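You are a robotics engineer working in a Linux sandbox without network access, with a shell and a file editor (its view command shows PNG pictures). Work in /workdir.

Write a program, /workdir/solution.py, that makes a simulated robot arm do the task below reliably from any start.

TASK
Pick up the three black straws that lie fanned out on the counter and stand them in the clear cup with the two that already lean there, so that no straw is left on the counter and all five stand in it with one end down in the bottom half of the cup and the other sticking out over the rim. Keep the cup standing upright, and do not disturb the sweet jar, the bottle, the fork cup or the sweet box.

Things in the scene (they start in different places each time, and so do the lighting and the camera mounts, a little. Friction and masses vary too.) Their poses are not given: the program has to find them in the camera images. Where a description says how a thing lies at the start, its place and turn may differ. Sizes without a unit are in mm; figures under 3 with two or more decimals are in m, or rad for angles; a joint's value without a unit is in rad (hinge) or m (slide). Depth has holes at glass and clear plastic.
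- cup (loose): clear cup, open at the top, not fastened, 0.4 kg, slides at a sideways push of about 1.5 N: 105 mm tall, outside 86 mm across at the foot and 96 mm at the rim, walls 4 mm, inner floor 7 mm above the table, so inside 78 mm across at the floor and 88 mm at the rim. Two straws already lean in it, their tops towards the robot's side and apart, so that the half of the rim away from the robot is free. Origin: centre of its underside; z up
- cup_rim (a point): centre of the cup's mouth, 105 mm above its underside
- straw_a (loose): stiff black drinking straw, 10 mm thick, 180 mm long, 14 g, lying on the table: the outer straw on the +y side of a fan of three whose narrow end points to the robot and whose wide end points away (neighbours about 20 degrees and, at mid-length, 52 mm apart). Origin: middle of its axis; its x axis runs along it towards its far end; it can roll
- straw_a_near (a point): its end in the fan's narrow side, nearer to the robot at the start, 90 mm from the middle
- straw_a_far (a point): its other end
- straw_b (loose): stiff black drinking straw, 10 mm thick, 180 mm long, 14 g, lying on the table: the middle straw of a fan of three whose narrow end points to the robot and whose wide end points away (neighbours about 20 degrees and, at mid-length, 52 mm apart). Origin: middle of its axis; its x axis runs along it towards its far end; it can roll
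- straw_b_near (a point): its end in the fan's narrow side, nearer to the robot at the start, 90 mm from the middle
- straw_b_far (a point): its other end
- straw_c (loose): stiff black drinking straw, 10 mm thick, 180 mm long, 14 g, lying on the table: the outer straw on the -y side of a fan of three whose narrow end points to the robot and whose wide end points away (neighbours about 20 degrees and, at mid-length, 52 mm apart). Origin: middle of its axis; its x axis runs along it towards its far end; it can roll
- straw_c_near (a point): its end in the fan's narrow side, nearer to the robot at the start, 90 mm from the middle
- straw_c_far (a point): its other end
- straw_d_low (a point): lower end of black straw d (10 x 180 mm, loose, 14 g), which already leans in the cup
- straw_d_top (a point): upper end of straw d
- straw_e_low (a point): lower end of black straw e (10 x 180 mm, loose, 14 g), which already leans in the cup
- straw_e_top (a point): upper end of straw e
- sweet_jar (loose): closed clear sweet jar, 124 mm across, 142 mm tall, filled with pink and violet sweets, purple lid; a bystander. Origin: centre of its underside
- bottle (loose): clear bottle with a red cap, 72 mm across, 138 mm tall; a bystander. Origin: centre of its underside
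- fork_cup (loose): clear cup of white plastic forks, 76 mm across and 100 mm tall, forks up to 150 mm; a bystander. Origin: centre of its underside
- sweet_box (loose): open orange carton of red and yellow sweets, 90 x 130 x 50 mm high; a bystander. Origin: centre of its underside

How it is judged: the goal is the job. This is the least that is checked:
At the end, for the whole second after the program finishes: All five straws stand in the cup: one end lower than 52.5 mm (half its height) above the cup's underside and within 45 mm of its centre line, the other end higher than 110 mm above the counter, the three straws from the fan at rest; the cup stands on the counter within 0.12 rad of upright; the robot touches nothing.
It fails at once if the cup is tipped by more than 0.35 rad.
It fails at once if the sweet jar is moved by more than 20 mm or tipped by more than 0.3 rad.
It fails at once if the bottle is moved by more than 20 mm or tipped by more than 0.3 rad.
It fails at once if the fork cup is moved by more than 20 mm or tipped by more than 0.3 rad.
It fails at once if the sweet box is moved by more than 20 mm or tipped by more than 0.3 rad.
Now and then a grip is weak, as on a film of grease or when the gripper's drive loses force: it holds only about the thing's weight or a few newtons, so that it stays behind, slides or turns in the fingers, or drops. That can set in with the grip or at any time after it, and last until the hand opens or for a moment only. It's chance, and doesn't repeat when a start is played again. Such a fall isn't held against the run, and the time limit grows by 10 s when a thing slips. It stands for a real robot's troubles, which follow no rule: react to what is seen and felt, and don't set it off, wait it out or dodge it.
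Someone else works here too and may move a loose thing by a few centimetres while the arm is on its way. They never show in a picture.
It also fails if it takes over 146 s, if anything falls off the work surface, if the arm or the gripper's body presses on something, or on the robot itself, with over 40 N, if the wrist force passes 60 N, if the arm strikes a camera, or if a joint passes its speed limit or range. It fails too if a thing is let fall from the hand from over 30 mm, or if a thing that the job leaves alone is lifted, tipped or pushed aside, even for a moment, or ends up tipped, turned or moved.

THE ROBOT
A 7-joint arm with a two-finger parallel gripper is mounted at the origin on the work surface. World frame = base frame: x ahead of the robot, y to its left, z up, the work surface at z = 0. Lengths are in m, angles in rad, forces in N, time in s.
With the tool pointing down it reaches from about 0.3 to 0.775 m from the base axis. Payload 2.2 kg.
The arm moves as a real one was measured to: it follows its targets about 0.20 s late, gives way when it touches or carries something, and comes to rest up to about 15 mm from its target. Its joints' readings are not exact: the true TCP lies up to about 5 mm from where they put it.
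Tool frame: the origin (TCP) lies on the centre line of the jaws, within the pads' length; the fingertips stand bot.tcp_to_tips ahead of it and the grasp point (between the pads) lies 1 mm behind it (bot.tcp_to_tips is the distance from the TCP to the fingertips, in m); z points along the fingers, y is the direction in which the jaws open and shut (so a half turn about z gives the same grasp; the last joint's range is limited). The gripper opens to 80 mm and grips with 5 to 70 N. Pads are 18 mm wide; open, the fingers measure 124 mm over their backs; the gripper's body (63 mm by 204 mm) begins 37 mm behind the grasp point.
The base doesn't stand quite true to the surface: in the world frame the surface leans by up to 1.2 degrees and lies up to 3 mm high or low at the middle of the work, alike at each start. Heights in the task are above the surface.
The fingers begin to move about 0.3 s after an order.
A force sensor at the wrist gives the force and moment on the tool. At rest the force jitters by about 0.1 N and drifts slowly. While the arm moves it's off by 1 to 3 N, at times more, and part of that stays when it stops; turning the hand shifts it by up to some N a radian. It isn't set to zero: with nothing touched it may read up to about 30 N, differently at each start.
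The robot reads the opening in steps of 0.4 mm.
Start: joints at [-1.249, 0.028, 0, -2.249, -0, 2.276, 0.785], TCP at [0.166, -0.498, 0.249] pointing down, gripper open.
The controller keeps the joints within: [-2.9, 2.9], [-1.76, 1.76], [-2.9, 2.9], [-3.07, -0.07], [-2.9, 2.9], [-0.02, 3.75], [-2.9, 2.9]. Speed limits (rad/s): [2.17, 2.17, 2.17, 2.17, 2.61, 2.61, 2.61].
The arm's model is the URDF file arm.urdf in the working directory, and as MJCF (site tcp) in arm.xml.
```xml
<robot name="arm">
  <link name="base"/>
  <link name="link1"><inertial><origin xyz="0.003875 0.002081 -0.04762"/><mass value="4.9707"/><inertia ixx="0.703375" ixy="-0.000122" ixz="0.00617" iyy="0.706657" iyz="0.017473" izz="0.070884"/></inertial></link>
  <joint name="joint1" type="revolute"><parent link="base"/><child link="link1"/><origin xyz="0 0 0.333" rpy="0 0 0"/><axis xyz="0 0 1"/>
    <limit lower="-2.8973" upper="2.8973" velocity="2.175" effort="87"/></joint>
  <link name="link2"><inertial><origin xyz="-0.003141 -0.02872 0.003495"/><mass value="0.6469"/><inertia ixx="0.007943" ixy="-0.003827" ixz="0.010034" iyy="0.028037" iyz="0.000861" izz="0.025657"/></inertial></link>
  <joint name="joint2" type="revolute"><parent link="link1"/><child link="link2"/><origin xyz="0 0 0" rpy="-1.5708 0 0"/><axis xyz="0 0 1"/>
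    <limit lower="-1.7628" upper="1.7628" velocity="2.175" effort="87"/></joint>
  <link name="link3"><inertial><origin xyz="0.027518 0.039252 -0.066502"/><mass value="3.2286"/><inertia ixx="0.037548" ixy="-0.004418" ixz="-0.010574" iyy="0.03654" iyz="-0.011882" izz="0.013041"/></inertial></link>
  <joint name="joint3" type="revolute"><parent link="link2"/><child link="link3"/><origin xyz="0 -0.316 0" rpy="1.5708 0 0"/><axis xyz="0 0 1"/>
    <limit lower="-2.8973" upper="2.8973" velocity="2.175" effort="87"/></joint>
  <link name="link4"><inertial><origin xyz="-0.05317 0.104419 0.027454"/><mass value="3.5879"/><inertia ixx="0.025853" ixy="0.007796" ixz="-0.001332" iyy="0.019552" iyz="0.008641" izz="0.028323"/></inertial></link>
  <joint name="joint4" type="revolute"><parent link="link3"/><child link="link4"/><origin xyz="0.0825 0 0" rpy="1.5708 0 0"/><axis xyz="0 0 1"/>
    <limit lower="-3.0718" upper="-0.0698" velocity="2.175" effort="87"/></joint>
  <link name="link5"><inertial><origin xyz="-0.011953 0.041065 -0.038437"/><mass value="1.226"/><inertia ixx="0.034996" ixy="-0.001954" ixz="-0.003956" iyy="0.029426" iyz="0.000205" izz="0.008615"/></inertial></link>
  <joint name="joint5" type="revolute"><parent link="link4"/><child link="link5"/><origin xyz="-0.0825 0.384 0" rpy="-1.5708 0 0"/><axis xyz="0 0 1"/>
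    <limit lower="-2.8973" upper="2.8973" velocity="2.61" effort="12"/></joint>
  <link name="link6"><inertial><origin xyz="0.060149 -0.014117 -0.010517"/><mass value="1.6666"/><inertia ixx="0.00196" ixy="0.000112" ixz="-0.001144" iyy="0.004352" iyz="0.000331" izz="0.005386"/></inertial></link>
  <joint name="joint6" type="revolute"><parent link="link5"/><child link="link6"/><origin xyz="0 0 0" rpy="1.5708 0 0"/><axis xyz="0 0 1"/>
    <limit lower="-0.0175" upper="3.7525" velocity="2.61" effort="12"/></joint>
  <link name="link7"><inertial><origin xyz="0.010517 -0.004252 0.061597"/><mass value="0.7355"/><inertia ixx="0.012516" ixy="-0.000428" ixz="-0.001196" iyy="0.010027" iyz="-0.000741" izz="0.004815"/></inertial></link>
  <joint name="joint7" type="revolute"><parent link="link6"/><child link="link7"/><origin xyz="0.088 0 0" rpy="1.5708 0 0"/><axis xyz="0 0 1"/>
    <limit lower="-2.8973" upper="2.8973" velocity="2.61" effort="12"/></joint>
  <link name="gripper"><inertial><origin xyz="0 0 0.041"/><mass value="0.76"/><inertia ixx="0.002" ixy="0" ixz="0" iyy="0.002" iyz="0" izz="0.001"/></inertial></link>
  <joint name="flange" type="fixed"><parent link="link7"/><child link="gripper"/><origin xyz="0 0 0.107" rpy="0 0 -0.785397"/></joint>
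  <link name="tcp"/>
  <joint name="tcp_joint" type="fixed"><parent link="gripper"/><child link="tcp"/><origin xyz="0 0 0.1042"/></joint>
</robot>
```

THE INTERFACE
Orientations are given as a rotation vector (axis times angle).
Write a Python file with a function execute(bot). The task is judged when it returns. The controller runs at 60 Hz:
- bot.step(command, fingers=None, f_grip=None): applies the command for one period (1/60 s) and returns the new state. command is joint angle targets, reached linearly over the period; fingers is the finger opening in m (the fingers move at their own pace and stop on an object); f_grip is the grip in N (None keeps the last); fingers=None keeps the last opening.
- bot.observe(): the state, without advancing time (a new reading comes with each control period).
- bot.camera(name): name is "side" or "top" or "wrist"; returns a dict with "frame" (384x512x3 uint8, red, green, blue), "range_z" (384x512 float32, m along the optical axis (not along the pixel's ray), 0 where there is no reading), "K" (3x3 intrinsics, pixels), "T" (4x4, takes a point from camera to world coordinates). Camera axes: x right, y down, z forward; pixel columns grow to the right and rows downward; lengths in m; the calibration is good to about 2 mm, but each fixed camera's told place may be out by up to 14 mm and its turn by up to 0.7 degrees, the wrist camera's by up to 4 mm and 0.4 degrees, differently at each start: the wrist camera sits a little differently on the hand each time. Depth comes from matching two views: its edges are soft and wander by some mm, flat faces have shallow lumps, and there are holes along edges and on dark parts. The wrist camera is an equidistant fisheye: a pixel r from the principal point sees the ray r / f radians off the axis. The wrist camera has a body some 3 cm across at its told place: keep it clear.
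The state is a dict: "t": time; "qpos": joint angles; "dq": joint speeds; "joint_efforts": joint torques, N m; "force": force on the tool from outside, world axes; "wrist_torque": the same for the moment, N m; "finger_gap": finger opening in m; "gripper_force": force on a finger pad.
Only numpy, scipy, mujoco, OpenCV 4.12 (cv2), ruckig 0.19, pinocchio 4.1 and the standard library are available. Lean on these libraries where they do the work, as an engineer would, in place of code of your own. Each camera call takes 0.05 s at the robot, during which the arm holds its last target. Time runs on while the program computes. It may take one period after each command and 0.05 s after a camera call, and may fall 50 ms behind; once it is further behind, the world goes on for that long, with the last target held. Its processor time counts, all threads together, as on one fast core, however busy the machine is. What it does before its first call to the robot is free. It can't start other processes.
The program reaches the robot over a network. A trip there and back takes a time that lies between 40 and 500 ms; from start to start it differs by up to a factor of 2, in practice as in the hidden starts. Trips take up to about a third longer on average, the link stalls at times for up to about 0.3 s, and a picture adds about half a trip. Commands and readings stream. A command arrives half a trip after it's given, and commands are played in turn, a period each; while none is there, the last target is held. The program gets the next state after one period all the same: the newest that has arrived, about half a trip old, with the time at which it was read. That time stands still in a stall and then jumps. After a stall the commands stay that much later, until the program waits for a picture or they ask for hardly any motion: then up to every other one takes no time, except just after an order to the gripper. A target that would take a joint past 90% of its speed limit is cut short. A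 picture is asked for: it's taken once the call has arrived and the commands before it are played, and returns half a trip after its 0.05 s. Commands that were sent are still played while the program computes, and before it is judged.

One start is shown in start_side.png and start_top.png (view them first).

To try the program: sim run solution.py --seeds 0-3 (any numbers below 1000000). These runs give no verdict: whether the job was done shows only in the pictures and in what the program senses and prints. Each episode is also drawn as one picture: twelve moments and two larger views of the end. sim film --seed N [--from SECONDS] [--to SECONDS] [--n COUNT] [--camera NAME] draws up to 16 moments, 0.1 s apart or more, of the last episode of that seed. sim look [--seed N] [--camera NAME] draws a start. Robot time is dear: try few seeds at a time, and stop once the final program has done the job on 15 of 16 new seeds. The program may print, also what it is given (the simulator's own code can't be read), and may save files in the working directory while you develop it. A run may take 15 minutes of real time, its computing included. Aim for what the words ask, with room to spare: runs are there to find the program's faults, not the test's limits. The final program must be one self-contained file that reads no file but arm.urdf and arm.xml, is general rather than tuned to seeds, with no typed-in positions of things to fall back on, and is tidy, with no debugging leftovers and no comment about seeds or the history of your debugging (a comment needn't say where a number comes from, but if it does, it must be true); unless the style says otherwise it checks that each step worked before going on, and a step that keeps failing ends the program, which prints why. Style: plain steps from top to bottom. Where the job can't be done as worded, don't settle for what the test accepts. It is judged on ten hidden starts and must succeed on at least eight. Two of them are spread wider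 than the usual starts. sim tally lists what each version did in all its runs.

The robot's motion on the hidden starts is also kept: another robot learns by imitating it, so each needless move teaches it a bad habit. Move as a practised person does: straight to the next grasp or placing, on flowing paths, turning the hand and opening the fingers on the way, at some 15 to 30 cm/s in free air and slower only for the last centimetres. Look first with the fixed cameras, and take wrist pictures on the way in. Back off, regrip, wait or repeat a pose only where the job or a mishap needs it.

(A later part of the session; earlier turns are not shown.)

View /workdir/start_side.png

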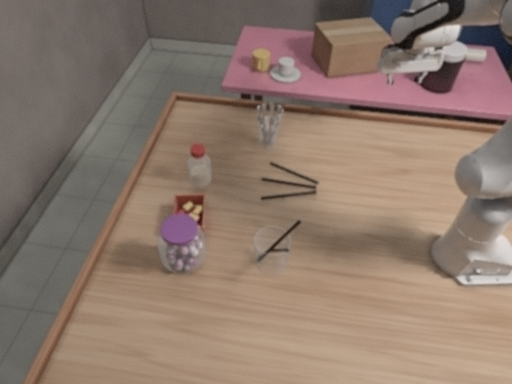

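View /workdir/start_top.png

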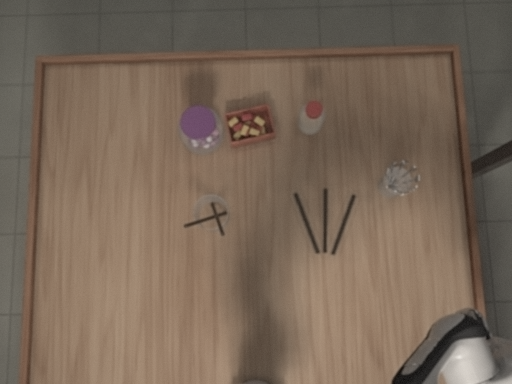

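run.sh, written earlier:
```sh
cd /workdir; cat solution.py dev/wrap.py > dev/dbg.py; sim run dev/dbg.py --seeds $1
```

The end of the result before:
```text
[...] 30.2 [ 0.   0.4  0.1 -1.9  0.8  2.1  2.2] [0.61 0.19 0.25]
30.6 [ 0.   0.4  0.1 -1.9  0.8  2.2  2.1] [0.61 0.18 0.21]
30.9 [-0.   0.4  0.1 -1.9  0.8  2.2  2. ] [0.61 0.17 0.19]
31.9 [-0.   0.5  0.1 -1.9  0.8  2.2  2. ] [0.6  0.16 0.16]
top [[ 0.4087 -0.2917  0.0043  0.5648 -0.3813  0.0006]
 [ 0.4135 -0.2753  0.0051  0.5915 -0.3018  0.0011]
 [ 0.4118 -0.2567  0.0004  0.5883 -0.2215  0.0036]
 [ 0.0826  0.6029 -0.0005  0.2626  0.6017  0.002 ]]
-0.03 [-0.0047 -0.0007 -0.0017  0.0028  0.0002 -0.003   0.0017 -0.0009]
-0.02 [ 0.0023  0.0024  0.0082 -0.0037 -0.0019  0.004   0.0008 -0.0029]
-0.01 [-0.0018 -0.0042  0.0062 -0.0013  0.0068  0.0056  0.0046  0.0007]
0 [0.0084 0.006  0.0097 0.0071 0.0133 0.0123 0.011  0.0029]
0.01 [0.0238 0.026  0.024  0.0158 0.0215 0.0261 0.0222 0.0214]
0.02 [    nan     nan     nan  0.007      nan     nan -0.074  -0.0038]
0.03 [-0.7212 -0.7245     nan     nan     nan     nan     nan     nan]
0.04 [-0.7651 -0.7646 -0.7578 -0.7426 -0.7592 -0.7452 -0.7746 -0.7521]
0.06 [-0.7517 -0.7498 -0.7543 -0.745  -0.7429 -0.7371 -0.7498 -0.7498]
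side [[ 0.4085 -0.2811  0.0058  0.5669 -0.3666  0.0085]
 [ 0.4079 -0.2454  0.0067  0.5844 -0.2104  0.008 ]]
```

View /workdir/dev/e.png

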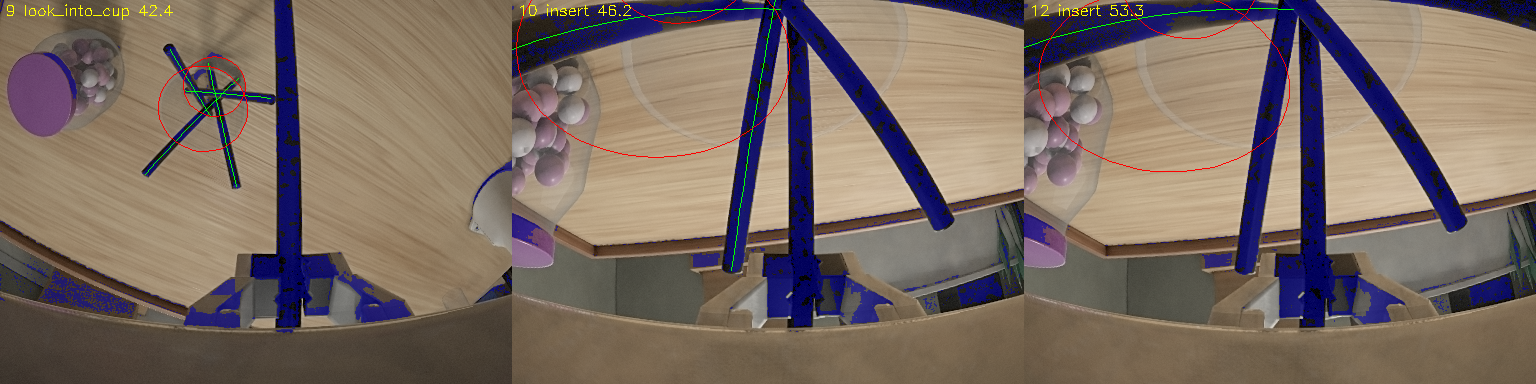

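```bash
cd /workdir; python - <<'E'
import sys;sys.path.insert(0,'dev');from ed import Ed
e=Ed('solution.py');rep,between=e.rep,e.between
rep("step = jac.T @ np.linalg.solve(jac @ jac.T + 3e-4 * np.eye(6), error)","weighted = jac * JOINT_SHARE\n            step = weighted.T @ np.linalg.solve(weighted @ jac.T + 5e-5 * np.eye(6), error)")
rep("# rad/s\n","# rad/s\nJOINT_SHARE = np.array([1, 1, 0.03, 1, 1, 1, 1])             # the elbow swings out only when it must\n")
rep("search, sectors=8):","search):")
between("from the outline of its hole in the depth picture.\n","    holes =",'from the outline of its hole in the depth picture, or None."""\n')
rep("< sectors:","< 8:")
rep("def stands_in",'''def cup_has_moved(view, cup):
    """True if the counter shows where the cup's wall should block the depth."""
    wall = cup + (CUP_HEIGHT - 0.01) * UP + (CUP_RIM_RADIUS - 0.005) * heading(np.linspace(0, 2 * np.pi, 48))
    return np.sum(np.abs(view.heights_behind(wall)) < 0.01) >= 8


def stands_in''')
between("    cup = find_cup(view, scene.cup, 0.05","    mouth =",'''    if cup_has_moved(view, scene.cup):
        raise Mishap("the cup has moved")
''')
between("        # Unlike the shadow","        # If one end",'''        # Unlike the shadow along the counter's edge, a straw has counter on both sides.
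        across = unit(np.cross(direction, UP))
        beside = np.array([view.heights_behind(np.linspace(*straw, 20) + side * across)
                           for side in (-0.02, 0.02, -0.045, 0.045)])
        if np.mean(np.abs(beside[:2]) < 0.008, axis=1).min() < 0.2 or np.mean(beside < -0.05, axis=1).max() > 0.3:
            continue
''')
rep('arm.gap < 0.004 or holding(arm) and arm.state["gripper_force"] > 1)','arm.gap < 0.004 or arm.gap < 0.0105 and arm.state["gripper_force"] > 5)')
e.save()
e=Ed('dev/wrap.py');e.between("_fc=find_cup","_ex=","");e.rep("    print('dips'","    _q=np.array([l[2] for l in _L['log']]);print('joint travel',np.abs(np.diff(_q,axis=0)).sum(0).round(1),'max q3 %.1f'%np.abs(_q[:,2]).max())\n    print('dips'");e.save()
E
cat > dev/t2.py <<'E'
import sys; sys.path.insert(0,'.');sys.path.insert(0,'dev')
from v import *
for f in sorted(glob.glob('data/r*.pkl')):
  L=pickle.load(open(f,'rb'))
  if 'cal' not in L: continue
  for i,(n,s,st,w) in enumerate(L['shots']):
    if w=='insert' and n=='wrist':
      p,R,T=L['cal'][i];v=View({**s,'T':T},True);c=[e for e in L['ev'] if e[2]<=i and e[0]=='look_into_cup'][-1][3];u=unit(-R[:,2]*[1,1,0]);t=np.cross(UP,u)
      def cnt(c):
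        wall = c + (CUP_HEIGHT - 0.01) * UP + (CUP_RIM_RADIUS - 0.005) * heading(np.linspace(0, 2 * np.pi, 48));return int(np.sum(np.abs(v.heights_behind(wall)) < 0.01))
      print([cnt(c+d) for d in(0*u,-.01*u,-.02*u,-.03*u,.03*u,.02*t,-.02*t,.03*t,-.03*t)])
    if n!='wrist' and i>1: print(n,len(find_loose(View(s),L['ev'][-1][3])),end=' ')
E
export OMP_NUM_THREADS=1; python dev/t2.py; python dev/v2.py
```

```text
[0, 3, 11, 17, 8, 15, 22, 21, 23]
[0, 2, 10, 17, 3, 18, 13, 20, 16]
[0, 2, 4, 11, 5, 15, 13, 18, 17]
top 0 side 0 [0, 2, 5, 16, 16, 11, 20, 14, 23]
[0, 0, 2, 15, 0, 12, 8, 15, 11]
[0, 0, 0, 10, 1, 5, 8, 10, 11]
top 0 side 0 [0, 5, 7, 17, 11, 16, 22, 19, 26]
[0, 0, 8, 15, 0, 13, 9, 9, 11]
[0, 0, 0, 11, 0, 8, 8, 7, 9]
top 0 side 0 [0, 2, 11, 18, 7, 14, 21, 19, 26]
[0, 0, 4, 15, 2, 10, 8, 14, 11]
[0, 0, 5, 12, 1, 10, 8, 13, 9]
[0, 0, 0, 9, 18, 11, 10, 17, 15]
top 0 side 0 [0, 0, 0, 8, 7, 9, 17, 13, 21]
[0, 0, 0, 13, 0, 10, 7, 12, 10]
[0, 1, 4, 12, 2, 13, 11, 15, 12]
top 0 side 0 [0, 4, 6, 16, 6, 14, 21, 19, 27]
[0, 1, 9, 18, 1, 13, 9, 17, 10]
[0, 0, 0, 11, 0, 10, 7, 13, 10]
top 0 side 0 top 3 side 2 [0, 3, 12, 18, 5, 16, 22, 19, 25]
[0, 1, 12, 18, 0, 14, 11, 17, 11]
[0, 0, 4, 14, 3, 11, 10, 14, 10]
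top 0 side 0 [0, 5, 6, 16, 6, 15, 23, 18, 23]
[0, 0, 8, 17, 0, 12, 10, 12, 12]
[0, 0, 4, 14, 0, 11, 8, 8, 9]
[0, 0, 1, 14, 0, 11, 8, 8, 10]
[0, 0, 0, 13, 2, 10, 8, 7, 10]
data/g1799217042751.pkl [ 0.629 -0.121  0.   ] 3 2 900 0.424404596
  grasp [0.575 0.286 0.012] pitch 36 far 1 gap 0.035 op 0.036 sl 0.000 [ 0.4  1.   0.  -1.   0.1  1.4 -2.2]  ins bearing 103 tilt 36 lean 19 room 0.008 hand 0.027 by 0.048 [-0.1  0.5 -0.  -1.9 -0.9  2.4 -0.5]
  grasp [0.544 0.133 0.013] pitch 21 far 1 gap 0.021 op 0.036 sl 0.000 [ 0.1  0.6  0.  -1.8  0.2  2.1 -1.9]  ins bearing 148 tilt 46 lean 22 room 0.006 hand 0.028 by 0.058 [-0.2  0.5 -0.  -1.9 -1.8  2.9 -0.4]
  grasp [0.574 0.203 0.01 ] pitch 14 far 1 gap 0.040 op 0.036 sl 0.000 [ 0.3  0.6  0.  -1.7  0.1  2.1 -2. ]  ins bearing 134 tilt 58 lean 18 room 0.003 hand 0.021 by 0.063 [-0.2  0.4 -0.  -2.  -2.   2.6  0. ]
data/g1799217045340.pkl [ 0.433 -0.296  0.   ] 3 2 912 0.35771309500000026
  grasp [0.552 0.084 0.012] pitch 35 far 1 gap 0.067 op 0.036 sl 0.000 [-0.1  0.7  0.  -1.6  0.4  1.8 -1.9]  ins bearing 87 tilt 37 lean 18 room 0.008 hand 0.023 by 0.111 [-0.5  0.2 -0.  -2.3 -1.1  2.5 -0.4]
  grasp [0.611 0.221 0.013] pitch 20 far 1 gap 0.028 op 0.036 sl 0.000 [ 0.3  0.9  0.  -1.2  0.1  1.8 -2. ]  ins bearing -92 tilt 50 lean 18 room 0.006 hand 0.019 by 0.076 [-0.8  0.4 -0.  -2.   0.6  1.7  1.2]
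  grasp [0.455 0.206 0.013] pitch 22 far 0 gap 0.155 op 0.036 sl 0.000 [ 1.   0.2 -0.5 -2.6 -0.9  2.9  2.5]  ins bearing -116 tilt 55 lean 16 room 0.006 hand 0.024 by 0.079 [-0.8  0.4 -0.  -2.1  0.9  1.8  1.6]
data/g1799217045511.pkl [0.465 0.228 0.   ] 3 3 933 0.28874519300000046
  grasp [ 0.569 -0.221  0.012] pitch 35 far 1 gap 0.019 op 0.036 sl 0.000 [-0.3  0.8 -0.  -1.4 -0.3  1.6 -2.7]  ins bearing 69 tilt 42 lean 15 room 0.006 hand 0.024 by 0.135 [ 0.6  0.5 -0.  -1.8 -0.4  1.6  0.2]
  grasp [ 0.429 -0.278  0.014] pitch 34 far 0 gap 0.148 op 0.024 sl 0.045 [-0.8  0.3  0.2 -2.4  2.   3.  -1.6]  ins bearing -27 tilt 40 lean 15 room 0.007 hand 0.022 by 0.119 [ 0.3  0.3  0.  -2.1  0.5  1.8  1.4]
  grasp [ 0.421 -0.302  0.011] pitch 22 far 0 gap 0.122 op 0.036 sl 0.000 [-1.   0.2  0.3 -2.7 -0.2  3.3  0.8]  ins bearing -29 tilt 50 lean 18 room 0.002 hand 0.022 by 0.117 [ 0.3  0.4  0.  -2.   0.6  1.7  1.3]
data/g1799217045620.pkl [0.597 0.258 0.   ] 3 2 989 0.30215079899999964
  grasp [0.635 0.022 0.016] pitch 34 far 1 gap 0.034 op 0.036 sl 0.000 [ 0.1  0.9 -0.  -1.2 -0.1  1.5 -2.5]  ins bearing -164 tilt 27 lean 28 room 0.007 hand 0.024 by 0.080 [ 0.4  0.5 -0.  -2.  -0.3  3.  -2. ]
  grasp [ 0.644 -0.056  0.012] pitch 22 far 1 gap 0.029 op 0.036 sl 0.000 [-0.1  0.8  0.  -1.4  0.   1.8 -2.3]  ins bearing 76 tilt 60 lean 8 room 0.007 hand 0.025 by 0.048 [ 0.6  1.  -0.  -1.1 -0.7  1.2  0.1]
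  grasp [ 0.492 -0.058  0.014] pitch 21 far 0 gap 0.115 op 0.036 sl 0.000 [ 0.4  0.2 -0.5 -2.6 -0.6  3.1  1.8]  ins bearing -26 tilt 55 lean 16 room 0.005 hand 0.022 by 0.052 [ 0.3  0.9  0.  -1.1  0.6  1.3  1.6]
data/g1799217054940.pkl [ 0.524 -0.113  0.   ] 3 2 936 0.33822396100000063
  grasp [0.554 0.217 0.013] pitch 35 far 1 gap 0.032 op 0.036 sl 0.000 [ 0.3  0.8  0.  -1.4  0.2  1.6 -2.1]  ins bearing 87 tilt 37 lean 18 room 0.007 hand 0.029 by 0.097 [-0.1  0.3 -0.  -2.2 -0.9  2.2 -0.3]
  grasp [0.539 0.287 0.014] pitch 35 far 1 gap 0.098 op 0.036 sl 0.000 [ 0.5  0.8  0.  -1.3  0.1  1.5 -2.3]  ins bearing 45 tilt 45 lean 10 room 0.007 hand 0.035 by 0.110 [-0.   0.4 -0.  -2.  -0.5  1.7  0.2]
  grasp [0.498 0.356 0.011] pitch 35 far 1 gap 0.124 op 0.036 sl 0.000 [ 0.6  0.9 -0.  -1.3 -0.   1.5 -2.4]  ins bearing 33 tilt 36 lean 19 room 0.005 hand 0.026 by 0.116 [-0.1  0.4 -0.  -1.9 -0.4  1.8  0.4]
data/g1799217057142.pkl [0.486 0.094 0.   ] 3 2 945 0.3558922710000001
  grasp [ 0.623 -0.035  0.01 ] pitch 23 far 1 gap 0.022 op 0.036 sl 0.000 [-0.   0.7 -0.  -1.5 -0.1  1.8 -2.6]  ins bearing 116 tilt 47 lean 22 room 0.007 hand 0.020 by 0.110 [ 0.4  0.3 -0.  -2.3 -1.1  2.2 -0.2]
  grasp [ 0.464 -0.044  0.011] pitch 35 far 0 gap 0.030 op 0.036 sl 0.000 [-0.3  0.1  0.1 -2.7  1.8  2.7 -1.7]  ins bearing -166 tilt 33 lean 22 room 0.008 hand 0.037 by 0.130 [ 0.2  0.2  0.  -2.6 -0.   3.4 -2.4]
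  grasp [ 0.476 -0.097  0.011] pitch 22 far 0 gap 0.033 op 0.036 sl 0.000 [-0.6  0.1  0.3 -2.8 -0.3  3.3  0.8]  ins bearing -60 tilt 55 lean 13 room 0.007 hand 0.023 by 0.119 [-0.1  0.3 -0.  -2.2  0.8  1.7  1.3]
data/g1799217057252.pkl [ 0.564 -0.151  0.   ] 3 2 958 0.3461390909999995
  grasp [0.581 0.251 0.014] pitch 34 far 1 gap 0.026 op 0.036 sl 0.000 [ 0.4  0.9 -0.  -1.2 -0.1  1.5 -2.5]  ins bearing 90 tilt 37 lean 18 room 0.008 hand 0.040 by 0.106 [-0.1  0.4 -0.  -2.1 -0.9  2.3 -0.3]
  grasp [0.476 0.131 0.012] pitch 21 far 0 gap 0.134 op 0.024 sl 0.045 [ 0.6  0.3 -0.4 -2.5 -0.4  3.1  1.6]  ins bearing -117 tilt 45 lean 24 room 0.006 hand 0.019 by 0.114 [-0.4  0.4  0.  -2.1  1.1  2.2  1.8]
  grasp [0.469 0.151 0.01 ] pitch 22 far 0 gap 0.143 op 0.036 sl 0.000 [ 0.5  0.2 -0.2 -2.8  0.1  3.3  0.8]  ins bearing -30 tilt 52 lean 16 room 0.006 hand 0.019 by 0.094 [-0.4  0.8 -0.  -1.3  0.1  1.2  0.9]
data/g1799217057342.pkl [0.595 0.114 0.   ] 3 2 864 0.3582581229999988
  grasp [ 0.585 -0.24   0.013] pitch 35 far 1 gap 0.045 op 0.036 sl 0.000 [-0.5  0.9  0.  -1.2  0.2  1.5 -2.1]  ins bearing 56 tilt 41 lean 15 room 0.008 hand 0.044 by 0.040 [ 0.3  0.7 -0.  -1.4 -0.4  1.5  0.1]
  grasp [ 0.506 -0.089  0.016] pitch 26 far 0 gap 0.074 op 0.024 sl 0.045 [-0.4  0.3  0.2 -2.6  0.1  3.3  0.6]  ins bearing -29 tilt 43 lean 18 room 0.009 hand 0.021 by 0.062 [ 0.1  0.6  0.  -1.6  0.4  1.5  1.3]
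  grasp [ 0.491 -0.113  0.014] pitch 21 far 0 gap 0.084 op 0.036 sl 0.000 [ 0.1  0.2 -0.4 -2.6 -0.4  3.2  1.4]  ins bearing 115 tilt 50 lean 20 room 0.006 hand 0.024 by 0.029 [ 0.4  0.5 -0.  -1.9 -1.1  2.1 -0.3]
```

```bash
cd /workdir; python - <<'E'
import sys;sys.path.insert(0,'dev');from ed import Ed
e=Ed('solution.py');rep,between=e.rep,e.between
rep("< 0.01) >= 8","< 0.01) >= 6")
rep("swung out or stretched, and of joints near","swung out or stretched, a wrung wrist and joints near")
rep("    return 4 * q[2] ** 2 + shortfall(-q[3], 1.2, 0.4) + np.sum(shortfall(slack, 0.25, 0.15))","    return (4 * q[2] ** 2 + shortfall(-q[3], 1.2, 0.4) + shortfall(-abs(q[4]), -1.3, 0.4)\n            + np.sum(shortfall(slack, 0.25, 0.15)))")
rep("+ awkwardness(way_out[-1])","+ max(awkwardness(q), awkwardness(way_out[-1]))")
e.save()
E
sh dev/run.sh 10-17
```

```text
seed 10: ran (57.79 s, 2.02 s of it while the program computed)
  peaks (forces smoothed over 0.04 s; joint_speed as a share of its limit): {'wrist_N': 2.41, 'joint_speed': 0.65}
  printed:
      6.2 approach pitch 35 far 1 pos [0.58  0.232 0.008] op 0.036 slide 0.000 loose 3
      8.9 pinch err [ 1.5 -2.3  0.2] gap 0.0093 f 15 held [ 55. 164.]
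     10.3 carry MISHAP the straw slipped out of the fingers
    Mishap: the straw slipped out of the fingers.
     12.1 search [[0.435 0.136 0.002 0.614 0.156 0.001]
     [0.435 0.157 0.002 0.596 0.237 0.002]
     [0.437 0.12  0.002 0.611 0.072 0.001]]
     13.6 approach pitch 35 far 1 pos [0.583 0.23  0.008] op 0.036 slide 0.000 loose 3
     16.3 pinch err [0.5 0.6 0.3] gap 0.0093 f 15 held [ 55. 164.]
     20.1 look_int cup [ 0.598 -0.29  -0.007] n 2 held [ 55. 165.]
     23.8 insert bearing 135 tilt 36 lean 20 tip [-0.005  0.023  0.012] tiperr [ 1.  -0.4  0.6] room 0.008 hand 0.023 q [-0.5  0.5 -0.  -1.9 -1.1  3.  -1. ]
     28.2 approach pitch 22 far 1 pos [0.599 0.155 0.008] op 0.036 slide 0.000 loose 2
     30.9 pinch err [-0.3  1.2  0. ] gap 0.0093 f 16 held [ 68. 164.]
     34.2 look_int cup [ 0.597 -0.29  -0.006] n 3 held [ 68. 163.]
     38.6 insert bearing 87 tilt 54 lean 16 tip [0.018 0.019 0.012] tiperr [0.3 0.3 1.6] room 0.008 hand 0.019 q [-0.3  0.7 -0.  -1.7 -1.2  2.1 -0.3]
     42.2 approach pitch 22 far 1 pos [0.595 0.078 0.007] op 0.036 slide 0.000 loose 1
     44.9 pinch err [0.4 1.3 0. ] gap 0.0093 f 15 held [ 68. 164.]
     48.1 look_int cup [ 0.599 -0.29  -0.006] n 4 held [ 69. 163.]
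     52.0 insert bearing 64 tilt 55 lean 16 tip [ 0.02  -0.017  0.012] tiperr [1.7 0.7 0.5] room 0.004 hand 0.018 q [-0.3  0.7 -0.  -1.6 -1.   1.8  0.1]
     54.8 count_st cup [ 0.599 -0.289 -0.007] len [0.18 0.18 0.18 0.18 0.18]
    Finished: no straw is seen on the counter, and 5 are seen standing in the cup.
    joint travel [ 5.2  5.9  0.1  5.5  6.8  7.  13.9] max q3 0.0
    dips [9.1]
    data/r19610731.pkl
seed 11: ran (54.74 s, 1.72 s of it while the program computed)
  peaks (forces smoothed over 0.04 s; joint_speed as a share of its limit): {'wrist_N': 6.48, 'joint_speed': 0.66}
  printed:
      5.3 approach pitch 36 far 1 pos [0.571 0.044 0.006] op 0.036 slide 0.000 loose 3
      8.2 pinch err [ 0.7 -0.3 -0.2] gap 0.0097 f 10 held [ 55. 164.]
     11.3 look_int cup [ 0.551 -0.282 -0.007] n 2 held [ 55. 163.]
     15.1 insert bearing 150 tilt 35 lean 20 tip [-0.005  0.025  0.012] tiperr [0.6 0.9 0.5] room 0.011 hand 0.021 q [-0.5  0.5 -0.1 -2.1 -0.9  3.2 -1.5]
     20.4 approach pitch 29 far 0 pos [0.529 0.208 0.008] op 0.024 slide 0.045 loose 2
     24.0 pinch err [0.9 1.5 0.9] gap 0.0093 f 16 held [ 61. 164.]
     28.3 look_int cup [ 0.552 -0.283 -0.007] n 3 held [ 61. 163.]
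     32.0 insert bearing -105 tilt 46 lean 15 tip [ 0.012 -0.003  0.012] tiperr [ 0.7 -2.7  1.5] room 0.004 hand 0.015 q [-0.6  0.6  0.  -1.7  0.8  1.8  1.6]
     37.0 approach pitch 35 far 0 pos [0.513 0.182 0.009] op 0.036 slide 0.000 loose 1
     40.1 pinch err [2.  1.3 1.5] gap 0.0097 f 10 held [ 55. 164.]
     44.7 look_int cup [ 0.552 -0.283 -0.007] n 4 held [ 56. 162.]
     48.5 insert bearing -107 tilt 45 lean 11 tip [ 0.025 -0.002  0.012] tiperr [ 1.4 -1.6  1.5] room 0.005 hand 0.016 q [-0.6  0.6  0.  -1.7  0.8  1.9  1.6]
     51.5 count_st cup [ 0.551 -0.282 -0.007] len [0.18 0.18 0.18 0.18 0.18]
    Finished: no straw is seen on the counter, and 5 are seen standing in the cup.
    joint travel [ 9.3  7.1  3.3  6.6 10.6  8.2 14.5] max q3 0.9
    dips []
    data/r19593539.pkl
seed 12: ran (48.02 s, 1.54 s of it while the program computed)
  peaks (forces smoothed over 0.04 s; joint_speed as a share of its limit): {'wrist_N': 2.77, 'joint_speed': 0.66}
  printed:
      4.5 approach pitch 35 far 1 pos [ 0.592 -0.166  0.006] op 0.036 slide 0.000 loose 3
      7.2 pinch err [ 0.  -0.7  0.2] gap 0.0093 f 15 held [ 55. 164.]
     10.7 look_int cup [ 0.547  0.233 -0.001] n 2 held [ 55. 163.]
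     14.5 insert bearing 152 tilt 31 lean 25 tip [-0.005  0.025  0.012] tiperr [0.5 0.6 0.4] room 0.009 hand 0.017 q [ 0.4  0.4 -0.  -2.1 -0.9  2.6 -0.6]
     18.2 approach pitch 35 far 1 pos [ 0.608 -0.018  0.008] op 0.036 slide 0.000 loose 2
     20.8 pinch err [ 0.5  3.  -0.6] gap 0.0093 f 15 held [ 55. 164.]
     24.6 look_int cup [ 0.547  0.233 -0.   ] n 3 held [ 55. 164.]
     28.1 insert bearing 117 tilt 41 lean 15 tip [0.007 0.024 0.012] tiperr [1.4 0.3 0.8] room 0.007 hand 0.015 q [ 0.5  0.5  0.  -1.9 -0.8  2.1 -0.3]
     32.2 approach pitch 29 far 1 pos [ 0.613 -0.089  0.007] op 0.036 slide 0.000 loose 1
     34.8 pinch err [ 2.   0.3 -0.8] gap 0.0093 f 16 held [ 61. 164.]
     38.5 look_int cup [ 0.547  0.233 -0.   ] n 4 held [ 62. 166.]
     42.8 insert bearing -59 tilt 45 lean 16 tip [-0.016 -0.02   0.011] tiperr [ 2.2 -1.8  0.2] room 0.007 hand 0.015 q [ 0.2  0.4 -0.  -2.   0.8  1.9  1.6]
     45.5 count_st cup [ 0.546  0.232 -0.001] len [0.18  0.18  0.18  0.18  0.183]
    Finished: no straw is seen on the counter, and 5 are seen standing in the cup.
    joint travel [ 4.5  6.3  0.   7.1  5.2  8.  18.9] max q3 0.0
    dips []
    data/r19580402.pkl
seed 13: ran (60.73 s, 2.24 s of it while the program computed)
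  peaks (forces smoothed over 0.04 s; joint_speed as a share of its limit): {'wrist_N': 4.75, 'joint_speed': 0.67}
  printed:
      6.2 approach pitch 22 far 1 pos [0.581 0.222 0.008] op 0.036 slide 0.000 loose 3
      8.9 pinch err [ 0.5 -1.7  0.3] gap 0.0097 f 11 held [ 68. 164.]
     12.7 look_int cup [ 0.508 -0.277 -0.006] n 2 held [ 68. 163.]
     16.8 insert bearing 16 tilt 50 lean 18 tip [0.008 0.025 0.013] tiperr [1.8 1.  1.9] room 0.005 hand 0.019 q [-0.3  0.6 -0.  -1.6 -0.4  1.5  0.4]
     21.2 approach pitch 14 far 1 pos [0.618 0.155 0.007] op 0.036 slide 0.000 loose 2
     24.0 pinch err [ 0.2  1.5 -0.3] gap 0.0097 f 12 held [ 76. 164.]
     28.6 look_int cup [ 0.516 -0.277 -0.006] n 3 held [ 76. 165.]
     33.4 insert bearing 60 tilt 53 lean 24 tip [0.027 0.008 0.011] tiperr [2.7 0.2 1.2] room 0.007 hand 0.020 q [-0.3  0.5  0.  -1.9 -1.   1.9 -0. ]
     37.4 approach pitch 23 far 0 pos [0.485 0.073 0.007] op 0.036 slide 0.000 loose 1
     40.1 pinch err [ 1.2  0.9 -0.7] gap 0.0097 f 11 held [ 68. 164.]
     41.6 carry MISHAP the straw slipped out of the fingers
    Mishap: the straw slipped out of the fingers.
     42.9 search [[ 0.469  0.071  0.003  0.649  0.077 -0.001]]
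     44.4 approach pitch 23 far 0 pos [0.483 0.073 0.007] op 0.036 slide 0.000 loose 1
     47.2 pinch err [ 1.7  0.2 -0.5] gap 0.0097 f 11 held [ 68. 164.]
     50.7 look_int cup [ 0.506 -0.277 -0.005] n 4 held [ 68. 166.]
     54.8 insert bearing -150 tilt 47 lean 21 tip [-0.025 -0.007  0.012] tiperr [-0.8 -1.2  0.3] room 0.003 hand 0.015 q [-0.6  0.3 -0.  -2.2  1.4  2.4  1.7]
     57.8 count_st cup [ 0.507 -0.278 -0.005] len [0.18  0.18  0.18  0.18  0.185]
    Finished: no straw is seen on the counter, and 5 are seen standing in the cup.
    joint travel [ 6.6  7.1  0.7  6.3  8.6  9.4 21.3] max q3 0.3
    dips [40.3]
    data/r19615052.pkl
seed 14: ran (49.6 s, 1.61 s of it while the program computed)
  peaks (forces smoothed over 0.04 s; joint_speed as a share of its limit): {'wrist_N': 3.22, 'joint_speed': 0.65}
  printed:
      5.5 approach pitch 14 far 1 pos [0.613 0.122 0.007] op 0.036 slide 0.000 loose 3
      8.2 pinch err [ 0.7  2.7 -0.4] gap 0.0097 f 13 held [ 76. 164.]
     11.1 look_int cup [ 0.525 -0.089 -0.003] n 2 held [ 76. 168.]
     14.9 insert bearing 103 tilt 60 lean 18 tip [-0.005  0.024  0.012] tiperr [0.8 0.5 0.8] room 0.007 hand 0.020 q [ 0.1  0.3 -0.  -2.2 -1.4  2.1 -0. ]
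     18.7 approach pitch 30 far 0 pos [0.468 0.186 0.01 ] op 0.036 slide 0.000 loose 2
     21.4 pinch err [ 1.7  0.6 -1.1] gap 0.0097 f 10 held [ 61. 164.]
     26.9 look_int cup [ 0.523 -0.09  -0.003] n 3 held [ 55. 160.]
     30.8 insert bearing -118 tilt 31 lean 25 tip [-0.024 -0.007  0.01 ] tiperr [-0.1 -1.2 -0.7] room 0.006 hand 0.015 q [-0.2  0.2  0.  -2.3  0.9  2.5  2. ]
     34.3 approach pitch 22 far 0 pos [0.456 0.135 0.008] op 0.036 slide 0.000 loose 1
     37.2 pinch err [ 0.7  2.2 -0.3] gap 0.0097 f 12 held [ 68. 164.]
     40.4 look_int cup [ 0.524 -0.087 -0.003] n 4 held [ 68. 165.]
     44.3 insert bearing -87 tilt 54 lean 16 tip [-0.022  0.001  0.013] tiperr [1.7 1.4 2.3] room 0.006 hand 0.014 q [-0.4  0.4 -0.  -2.   0.9  1.8  1.6]
     47.0 count_st cup [ 0.524 -0.09  -0.003] len [0.18  0.18  0.18  0.181 0.18  0.18 ]
    Finished: no straw is seen on the counter, and 6 are seen standing in the cup.
    joint travel [ 7.9  6.3  2.5  5.2 14.1  8.3 17.4] max q3 0.7
    dips [25.4]
    data/r19707860.pkl
seed 15: ran (52.66 s, 1.76 s of it while the program computed)
  peaks (forces smoothed over 0.04 s; joint_speed as a share of its limit): {'wrist_N': 2.65, 'joint_speed': 0.62}
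  printed:
      6.4 approach pitch 35 far 1 pos [0.557 0.34  0.009] op 0.036 slide 0.000 loose 3
      9.2 pinch err [ 2.3 -2.   0.4] gap 0.0093 f 15 held [ 55. 164.]
     13.1 look_int cup [ 0.638 -0.131 -0.005] n 2 held [ 55. 163.]
     16.9 insert bearing 135 tilt 36 lean 20 tip [-0.005  0.024  0.012] tiperr [1.  0.2 0.4] room 0.009 hand 0.016 q [-0.2  0.5 -0.  -2.  -1.1  2.8 -0.8]
     20.8 approach pitch 29 far 0 pos [0.466 0.192 0.009] op 0.024 slide 0.025 loose 2
     23.8 pinch err [ 1.4  1.3 -0.2] gap 0.0093 f 15 held [ 61. 164.]
     28.9 look_int cup [ 0.638 -0.132 -0.004] n 3 held [ 61. 161.]
     32.5 insert bearing -77 tilt 45 lean 16 tip [-0.017 -0.019  0.014] tiperr [ 1.1 -0.5  2.8] room 0.006 hand 0.013 q [-0.4  0.7  0.  -1.6  0.6  1.7  1.4]
     37.0 approach pitch 23 far 0 pos [0.453 0.221 0.009] op 0.036 slide 0.000 loose 1
     39.7 pinch err [ 1.2 -0.5 -0.1] gap 0.0093 f 15 held [ 68. 164.]
     43.2 look_int cup [ 0.637 -0.13  -0.004] n 4 held [ 68. 163.]
     47.1 insert bearing 87 tilt 54 lean 16 tip [0.018 0.019 0.01 ] tiperr [-0.1  0.7 -0.6] room 0.005 hand 0.015 q [ 0.   0.7 -0.  -1.6 -1.   1.9 -0.3]
     49.9 count_st cup [ 0.638 -0.13  -0.004] len [0.18 0.18 0.18 0.18 0.18]
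    Finished: no straw is seen on the counter, and 5 are seen standing in the cup.
    joint travel [ 7.8  7.1  1.4  8.2 10.7 10.1 16.6] max q3 0.4
    dips []
    data/r19730497.pkl
seed 16: ran (51.77 s, 1.66 s of it while the program computed)
  peaks (forces smoothed over 0.04 s; joint_speed as a share of its limit): {'wrist_N': 6.87, 'joint_speed': 0.65}
  printed:
      2.6 search [[ 0.409 -0.25   0.003  0.585 -0.212  0.008]
     [ 0.403 -0.23   0.005  0.557 -0.137  0.005]
     [ 0.411 -0.268  0.005  0.59  -0.291  0.003]]
      6.1 approach pitch 35 far 1 pos [ 0.552 -0.137  0.005] op 0.036 slide 0.000 loose 3
      8.9 pinch err [ 0.5  0.4 -0.2] gap 0.0097 f 10 held [ 55. 164.]
     12.0 look_int cup [ 0.54   0.147 -0.003] n 2 held [ 55. 164.]
     16.1 insert bearing -165 tilt 28 lean 28 tip [-0.024  0.005  0.012] tiperr [ 0.2 -0.6  1.4] room 0.007 hand 0.025 q [ 0.3  0.3 -0.  -2.3 -0.1  3.1 -2.3]
     20.3 approach pitch 22 far 1 pos [ 0.577 -0.204  0.003] op 0.036 slide 0.000 loose 2
     23.1 pinch err [-0.1  0.5 -0.2] gap 0.0097 f 11 held [ 68. 164.]
     26.4 look_int cup [ 0.54   0.149 -0.003] n 3 held [ 68. 163.]
     30.6 insert bearing 18 tilt 55 lean 15 tip [0.014 0.019 0.012] tiperr [2.4 0.6 0.6] room 0.007 hand 0.017 q [ 0.3  0.9 -0.  -1.2  0.   1.1  0.9]
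     35.8 approach pitch 22 far 0 pos [ 0.437 -0.259  0.004] op 0.036 slide 0.000 loose 1
     38.5 pinch err [ 2.8 -0.   0.1] gap 0.0097 f 11 held [ 68. 164.]
     42.0 look_int cup [ 0.539  0.147 -0.003] n 4 held [ 68. 147.]
     45.8 insert bearing -28 tilt 53 lean 15 tip [-0.011 -0.022  0.019] tiperr [1.5 2.1 8.2] room 0.002 hand 0.014 q [ 0.1  0.6  0.  -1.6  0.5  1.5  1.3]
     48.8 count_st cup [ 0.539  0.147 -0.003] len [0.18 0.18 0.18 0.18 0.18]
    Finished: no straw is seen on the counter, and 5 are seen standing in the cup.
    joint travel [ 5.9  8.1  1.6  7.9  3.7 11.  12.9] max q3 0.7
    dips [23.3, 38.7]
    data/r19739150.pkl
seed 17: ran (52.0 s, 1.61 s of it while the program computed)
  peaks (forces smoothed over 0.04 s; joint_speed as a share of its limit): {'wrist_N': 5.7, 'joint_speed': 0.65}
  printed:
      6.2 approach pitch 35 far 1 pos [0.58  0.278 0.009] op 0.036 slide 0.000 loose 3
      9.2 pinch err [ 1.9  0.  -0. ] gap 0.0097 f 10 held [ 55. 164.]
     12.9 look_int cup [ 0.643 -0.235 -0.006] n 2 held [ 56. 165.]
     16.5 insert bearing 118 tilt 38 lean 18 tip [-0.005  0.024  0.011] tiperr [0.6 0.1 0.2] room 0.008 hand 0.019 q [-0.3  0.5 -0.  -1.8 -1.1  2.7 -0.7]
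     20.7 approach pitch 14 far 1 pos [0.61  0.208 0.007] op 0.036 slide 0.000 loose 2
     23.4 pinch err [-0.2  2.1  0.1] gap 0.0097 f 13 held [ 76. 164.]
     26.6 look_int cup [ 0.642 -0.235 -0.006] n 3 held [ 76. 164.]
     31.4 insert bearing 76 tilt 57 lean 19 tip [-0.017  0.018  0.012] tiperr [0.5 0.3 0.9] room 0.002 hand 0.011 q [-0.2  0.6 -0.  -1.7 -1.1  1.9 -0. ]
     35.6 approach pitch 22 far 0 pos [0.466 0.166 0.008] op 0.036 slide 0.000 loose 1
     38.8 pinch err [-0.3  1.8  0.1] gap 0.0097 f 11 held [ 68. 164.]
     42.8 look_int cup [ 0.642 -0.236 -0.006] n 4 held [ 68. 165.]
     46.6 insert bearing -90 tilt 54 lean 15 tip [-0.012 -0.025  0.016] tiperr [ 0.5 -0.7  4.7] room 0.005 hand 0.014 q [-0.6  0.9  0.  -1.2  0.7  1.5  1.6]
     49.3 count_st cup [ 0.642 -0.236 -0.006] len [0.18  0.183 0.181 0.18  0.18 ]
    Finished: no straw is seen on the counter, and 5 are seen standing in the cup.
    joint travel [ 7.2  8.1  1.8  7.8  8.2  9.7 14. ] max q3 0.8
    dips []
    data/r19736402.pkl
seed 10 drawn, picture: /workdir/pics/film_29_10.png
seed 11 drawn, picture: /workdir/pics/film_29_11.png
seed 12 drawn, picture: /workdir/pics/film_29_12.png
seed 13 drawn, picture: /workdir/pics/film_29_13.png
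seed 14 drawn, picture: /workdir/pics/film_29_14.png
seed 15 drawn, picture: /workdir/pics/film_29_15.png
seed 16 drawn, picture: /workdir/pics/film_29_16.png
seed 17 drawn, picture: /workdir/pics/film_29_17.png
8 run
```

```bash
cd /workdir; cat > dev/t3.py <<'E'
import sys; sys.path.insert(0,'.');sys.path.insert(0,'dev')
from v import *
for f in sorted(glob.glob('data/r*.pkl')):
  L=pickle.load(open(f,'rb'))
  if 'cal' not in L: continue
  v=View(L['shots'][0][1]);P=v.points[v.black&(v.heights>.07)&(v.heights<.19)];cup=find_cup(v,np.median(P,0),.08);lo=find_loose(v,cup)
  o=[]
  for e in L['ev']:
    if e[0]=='approach_straw' : o.append([int(1000*min(mismatch(s*[1,1,0],t*[1,1,0]) for t in lo)) for s in e[5]])
    if e[0]=='look_into_cup': o.append(int(1000*np.linalg.norm((e[3]-cup)[:2])))
  print(f,len(lo),o)
L=pickle.load(open('data/r19739150.pkl','rb'));s=L['shots'][0][1];v=View(s);reach=np.linalg.norm(v.points[...,:2],axis=-1)
sg=fit_segments(v.straw_points(v.black&(v.heights>-.01)&(v.heights<.13)&(reach>.2)&(reach<.87)),.03);print([np.linalg.norm(a[1]-a[0]).round(3) for a in sg])
cv2.imwrite('dev/e.png',draw(s,v,sg,None,3))
E
export OMP_NUM_THREADS=1; python dev/t3.py; python dev/s.py data/r19615052.pkl 3 6 7; cp dev/d.png dev/f.png;python dev/s.py data/r19707860.pkl 9 10 11; python -c "
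import cv2,numpy as np;cv2.imwrite('dev/d.png',np.vstack([cv2.imread('dev/f.png'),cv2.imread('dev/d.png'),cv2.imread('dev/e.png')[250:900]]))"
```

View /workdir/dev/d.png

```text
data/r18883703.pkl 3 [[7, 7, 6], 14, [6, 6], 14, [7], 13]
data/r18885186.pkl 3 [[12, 10, 8], 9, [12, 13], 11, [11], 9]
data/r18898816.pkl 3 [[4, 1, 3], 4, [7, 4], [21, 1], 4, [20], 3]
data/r18922623.pkl 3 [[7, 9, 9], 10, [10, 13], [10, 10], [21, 10], 10, [22], 9, 9]
data/r19247084.pkl 3 [[2, 3, 2], 3, [4, 3], 3, [2], 2]
data/r19247165.pkl 3 [[7, 8, 8], 8, [9, 10], 9, [15], 8]
data/r19264434.pkl 3 [[7, 9, 9], [10, 9, 4, 905], 10, [11, 11, 905], 10, [18, 905], 9]
data/r19277489.pkl 3 [[3, 1, 2], 4, [5, 3], 4, [5], 3, 3, 2]
data/r19580402.pkl 3 [[12, 14, 14], 7, [13, 14], 8, [13], 8]
data/r19593539.pkl 3 [[19, 21, 18], 16, [19, 20], 17, [17], 18]
data/r19610731.pkl 3 [[5, 5, 5], [5, 6, 4], 6, [4, 3], 6, [3], 7]
data/r19615052.pkl 3 [[18, 16, 17], 12, [16, 17], 9, [18], [20], 14]
data/r19707860.pkl 3 [[16, 16, 19], 12, [13, 14], 13, [11], 11]
data/r19730497.pkl 3 [[8, 10, 11], 8, [9, 10], 8, [8], 7]
data/r19736402.pkl 3 [[19, 17, 18], 21, [20, 20], 20, [19], 21]
data/r19739150.pkl 2 [[41, 10, 12], 15, [13, 41], 16, [41], 15]
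[np.float64(0.362), np.float64(0.178), np.float64(0.175), np.float64(0.167), np.float64(0.346), np.float64(0.144), np.float64(0.147)]
```

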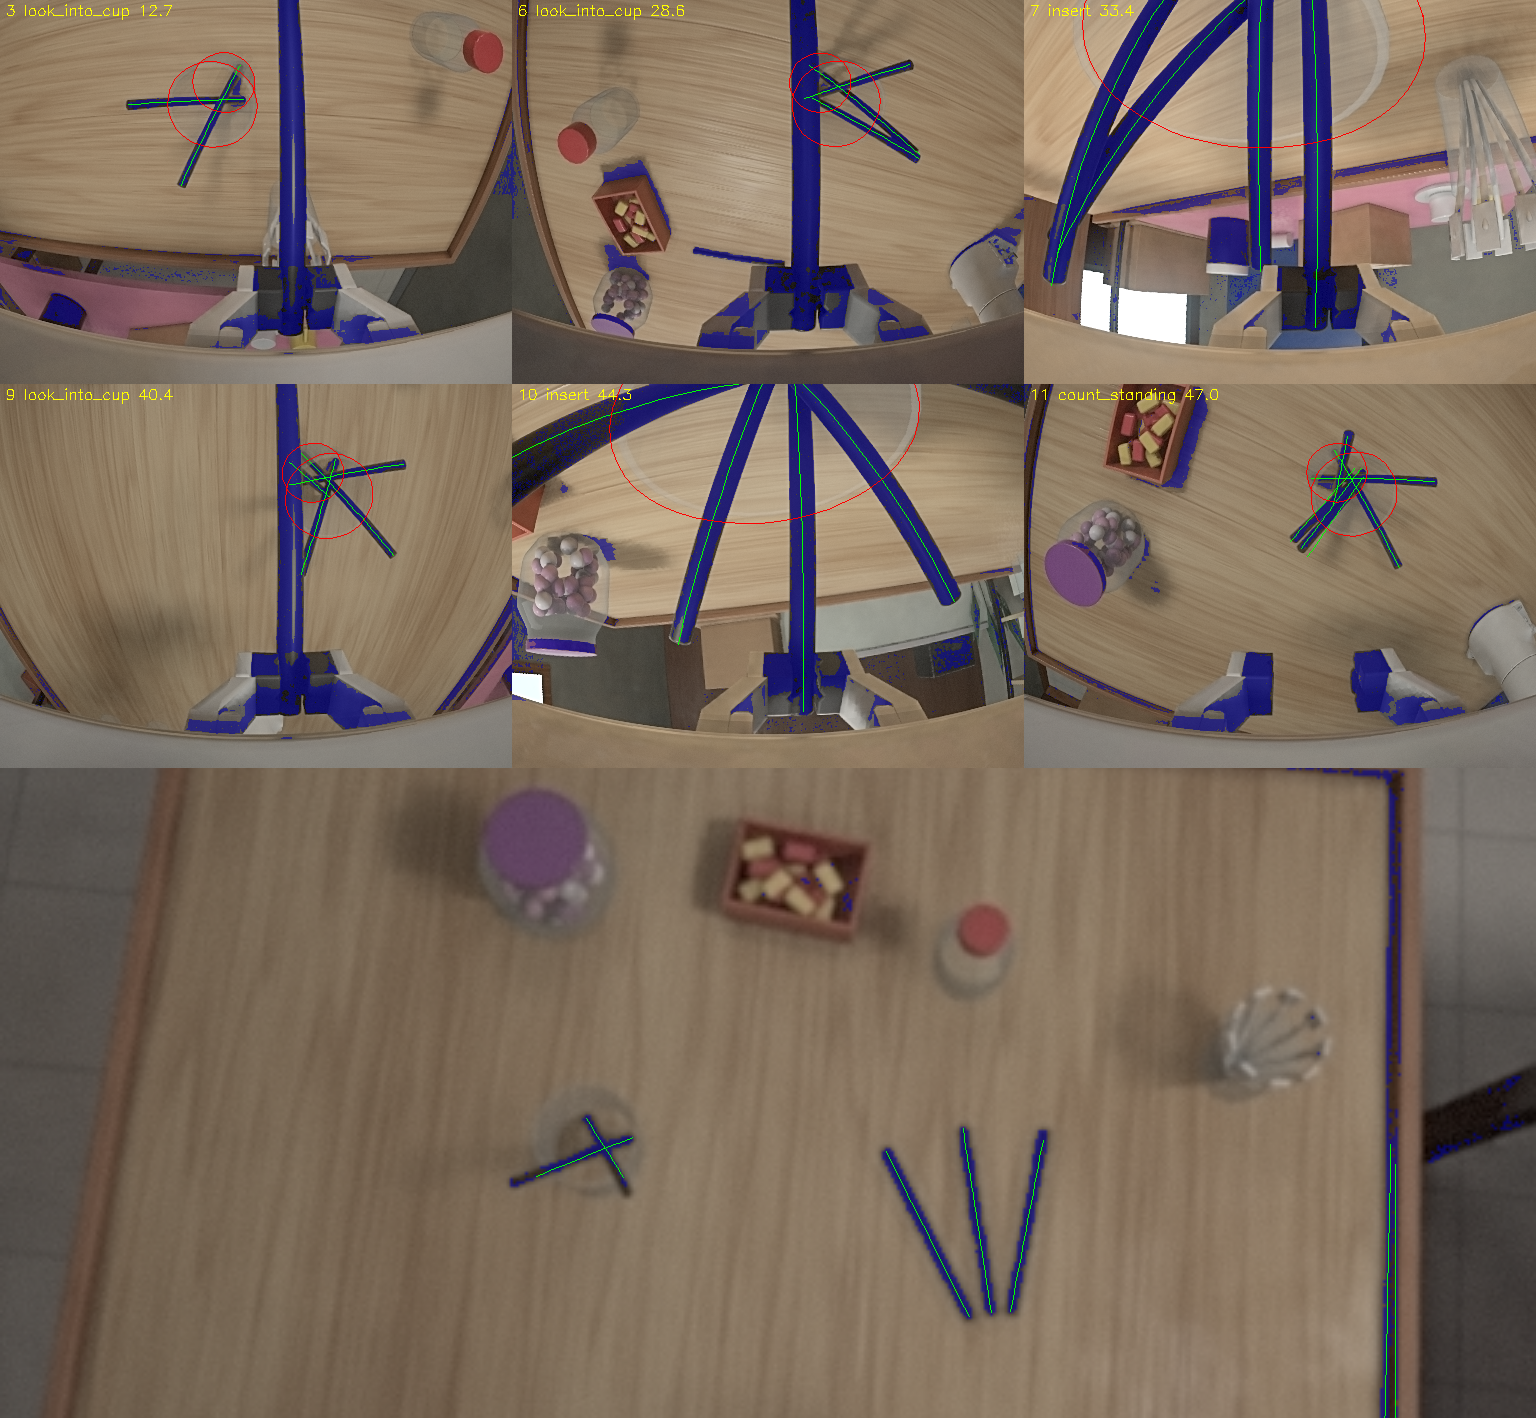

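```bash
cd /workdir; cat > dev/t4.py <<'E'
import sys; sys.path.insert(0,'.');sys.path.insert(0,'dev')
from v import *
ims=[]
for f in sorted(glob.glob('data/r*.pkl')):
  L=pickle.load(open(f,'rb'));T=[s[1]['frame'] for s in L['shots'] if s[0]=='top']
  if len(T)<2: continue
  a,b=T[0].mean(2),T[-1].mean(2);ims.append(np.dstack([a,b,b]).astype('u1')[50:260,60:470])
ims=ims[-16:]
while len(ims)%4:ims.append(ims[0]*0)
cv2.imwrite('dev/d.png',np.vstack([np.hstack(ims[i:i+4]) for i in range(0,len(ims),4)]))
E
python dev/t4.py
```

View /workdir/dev/d.png

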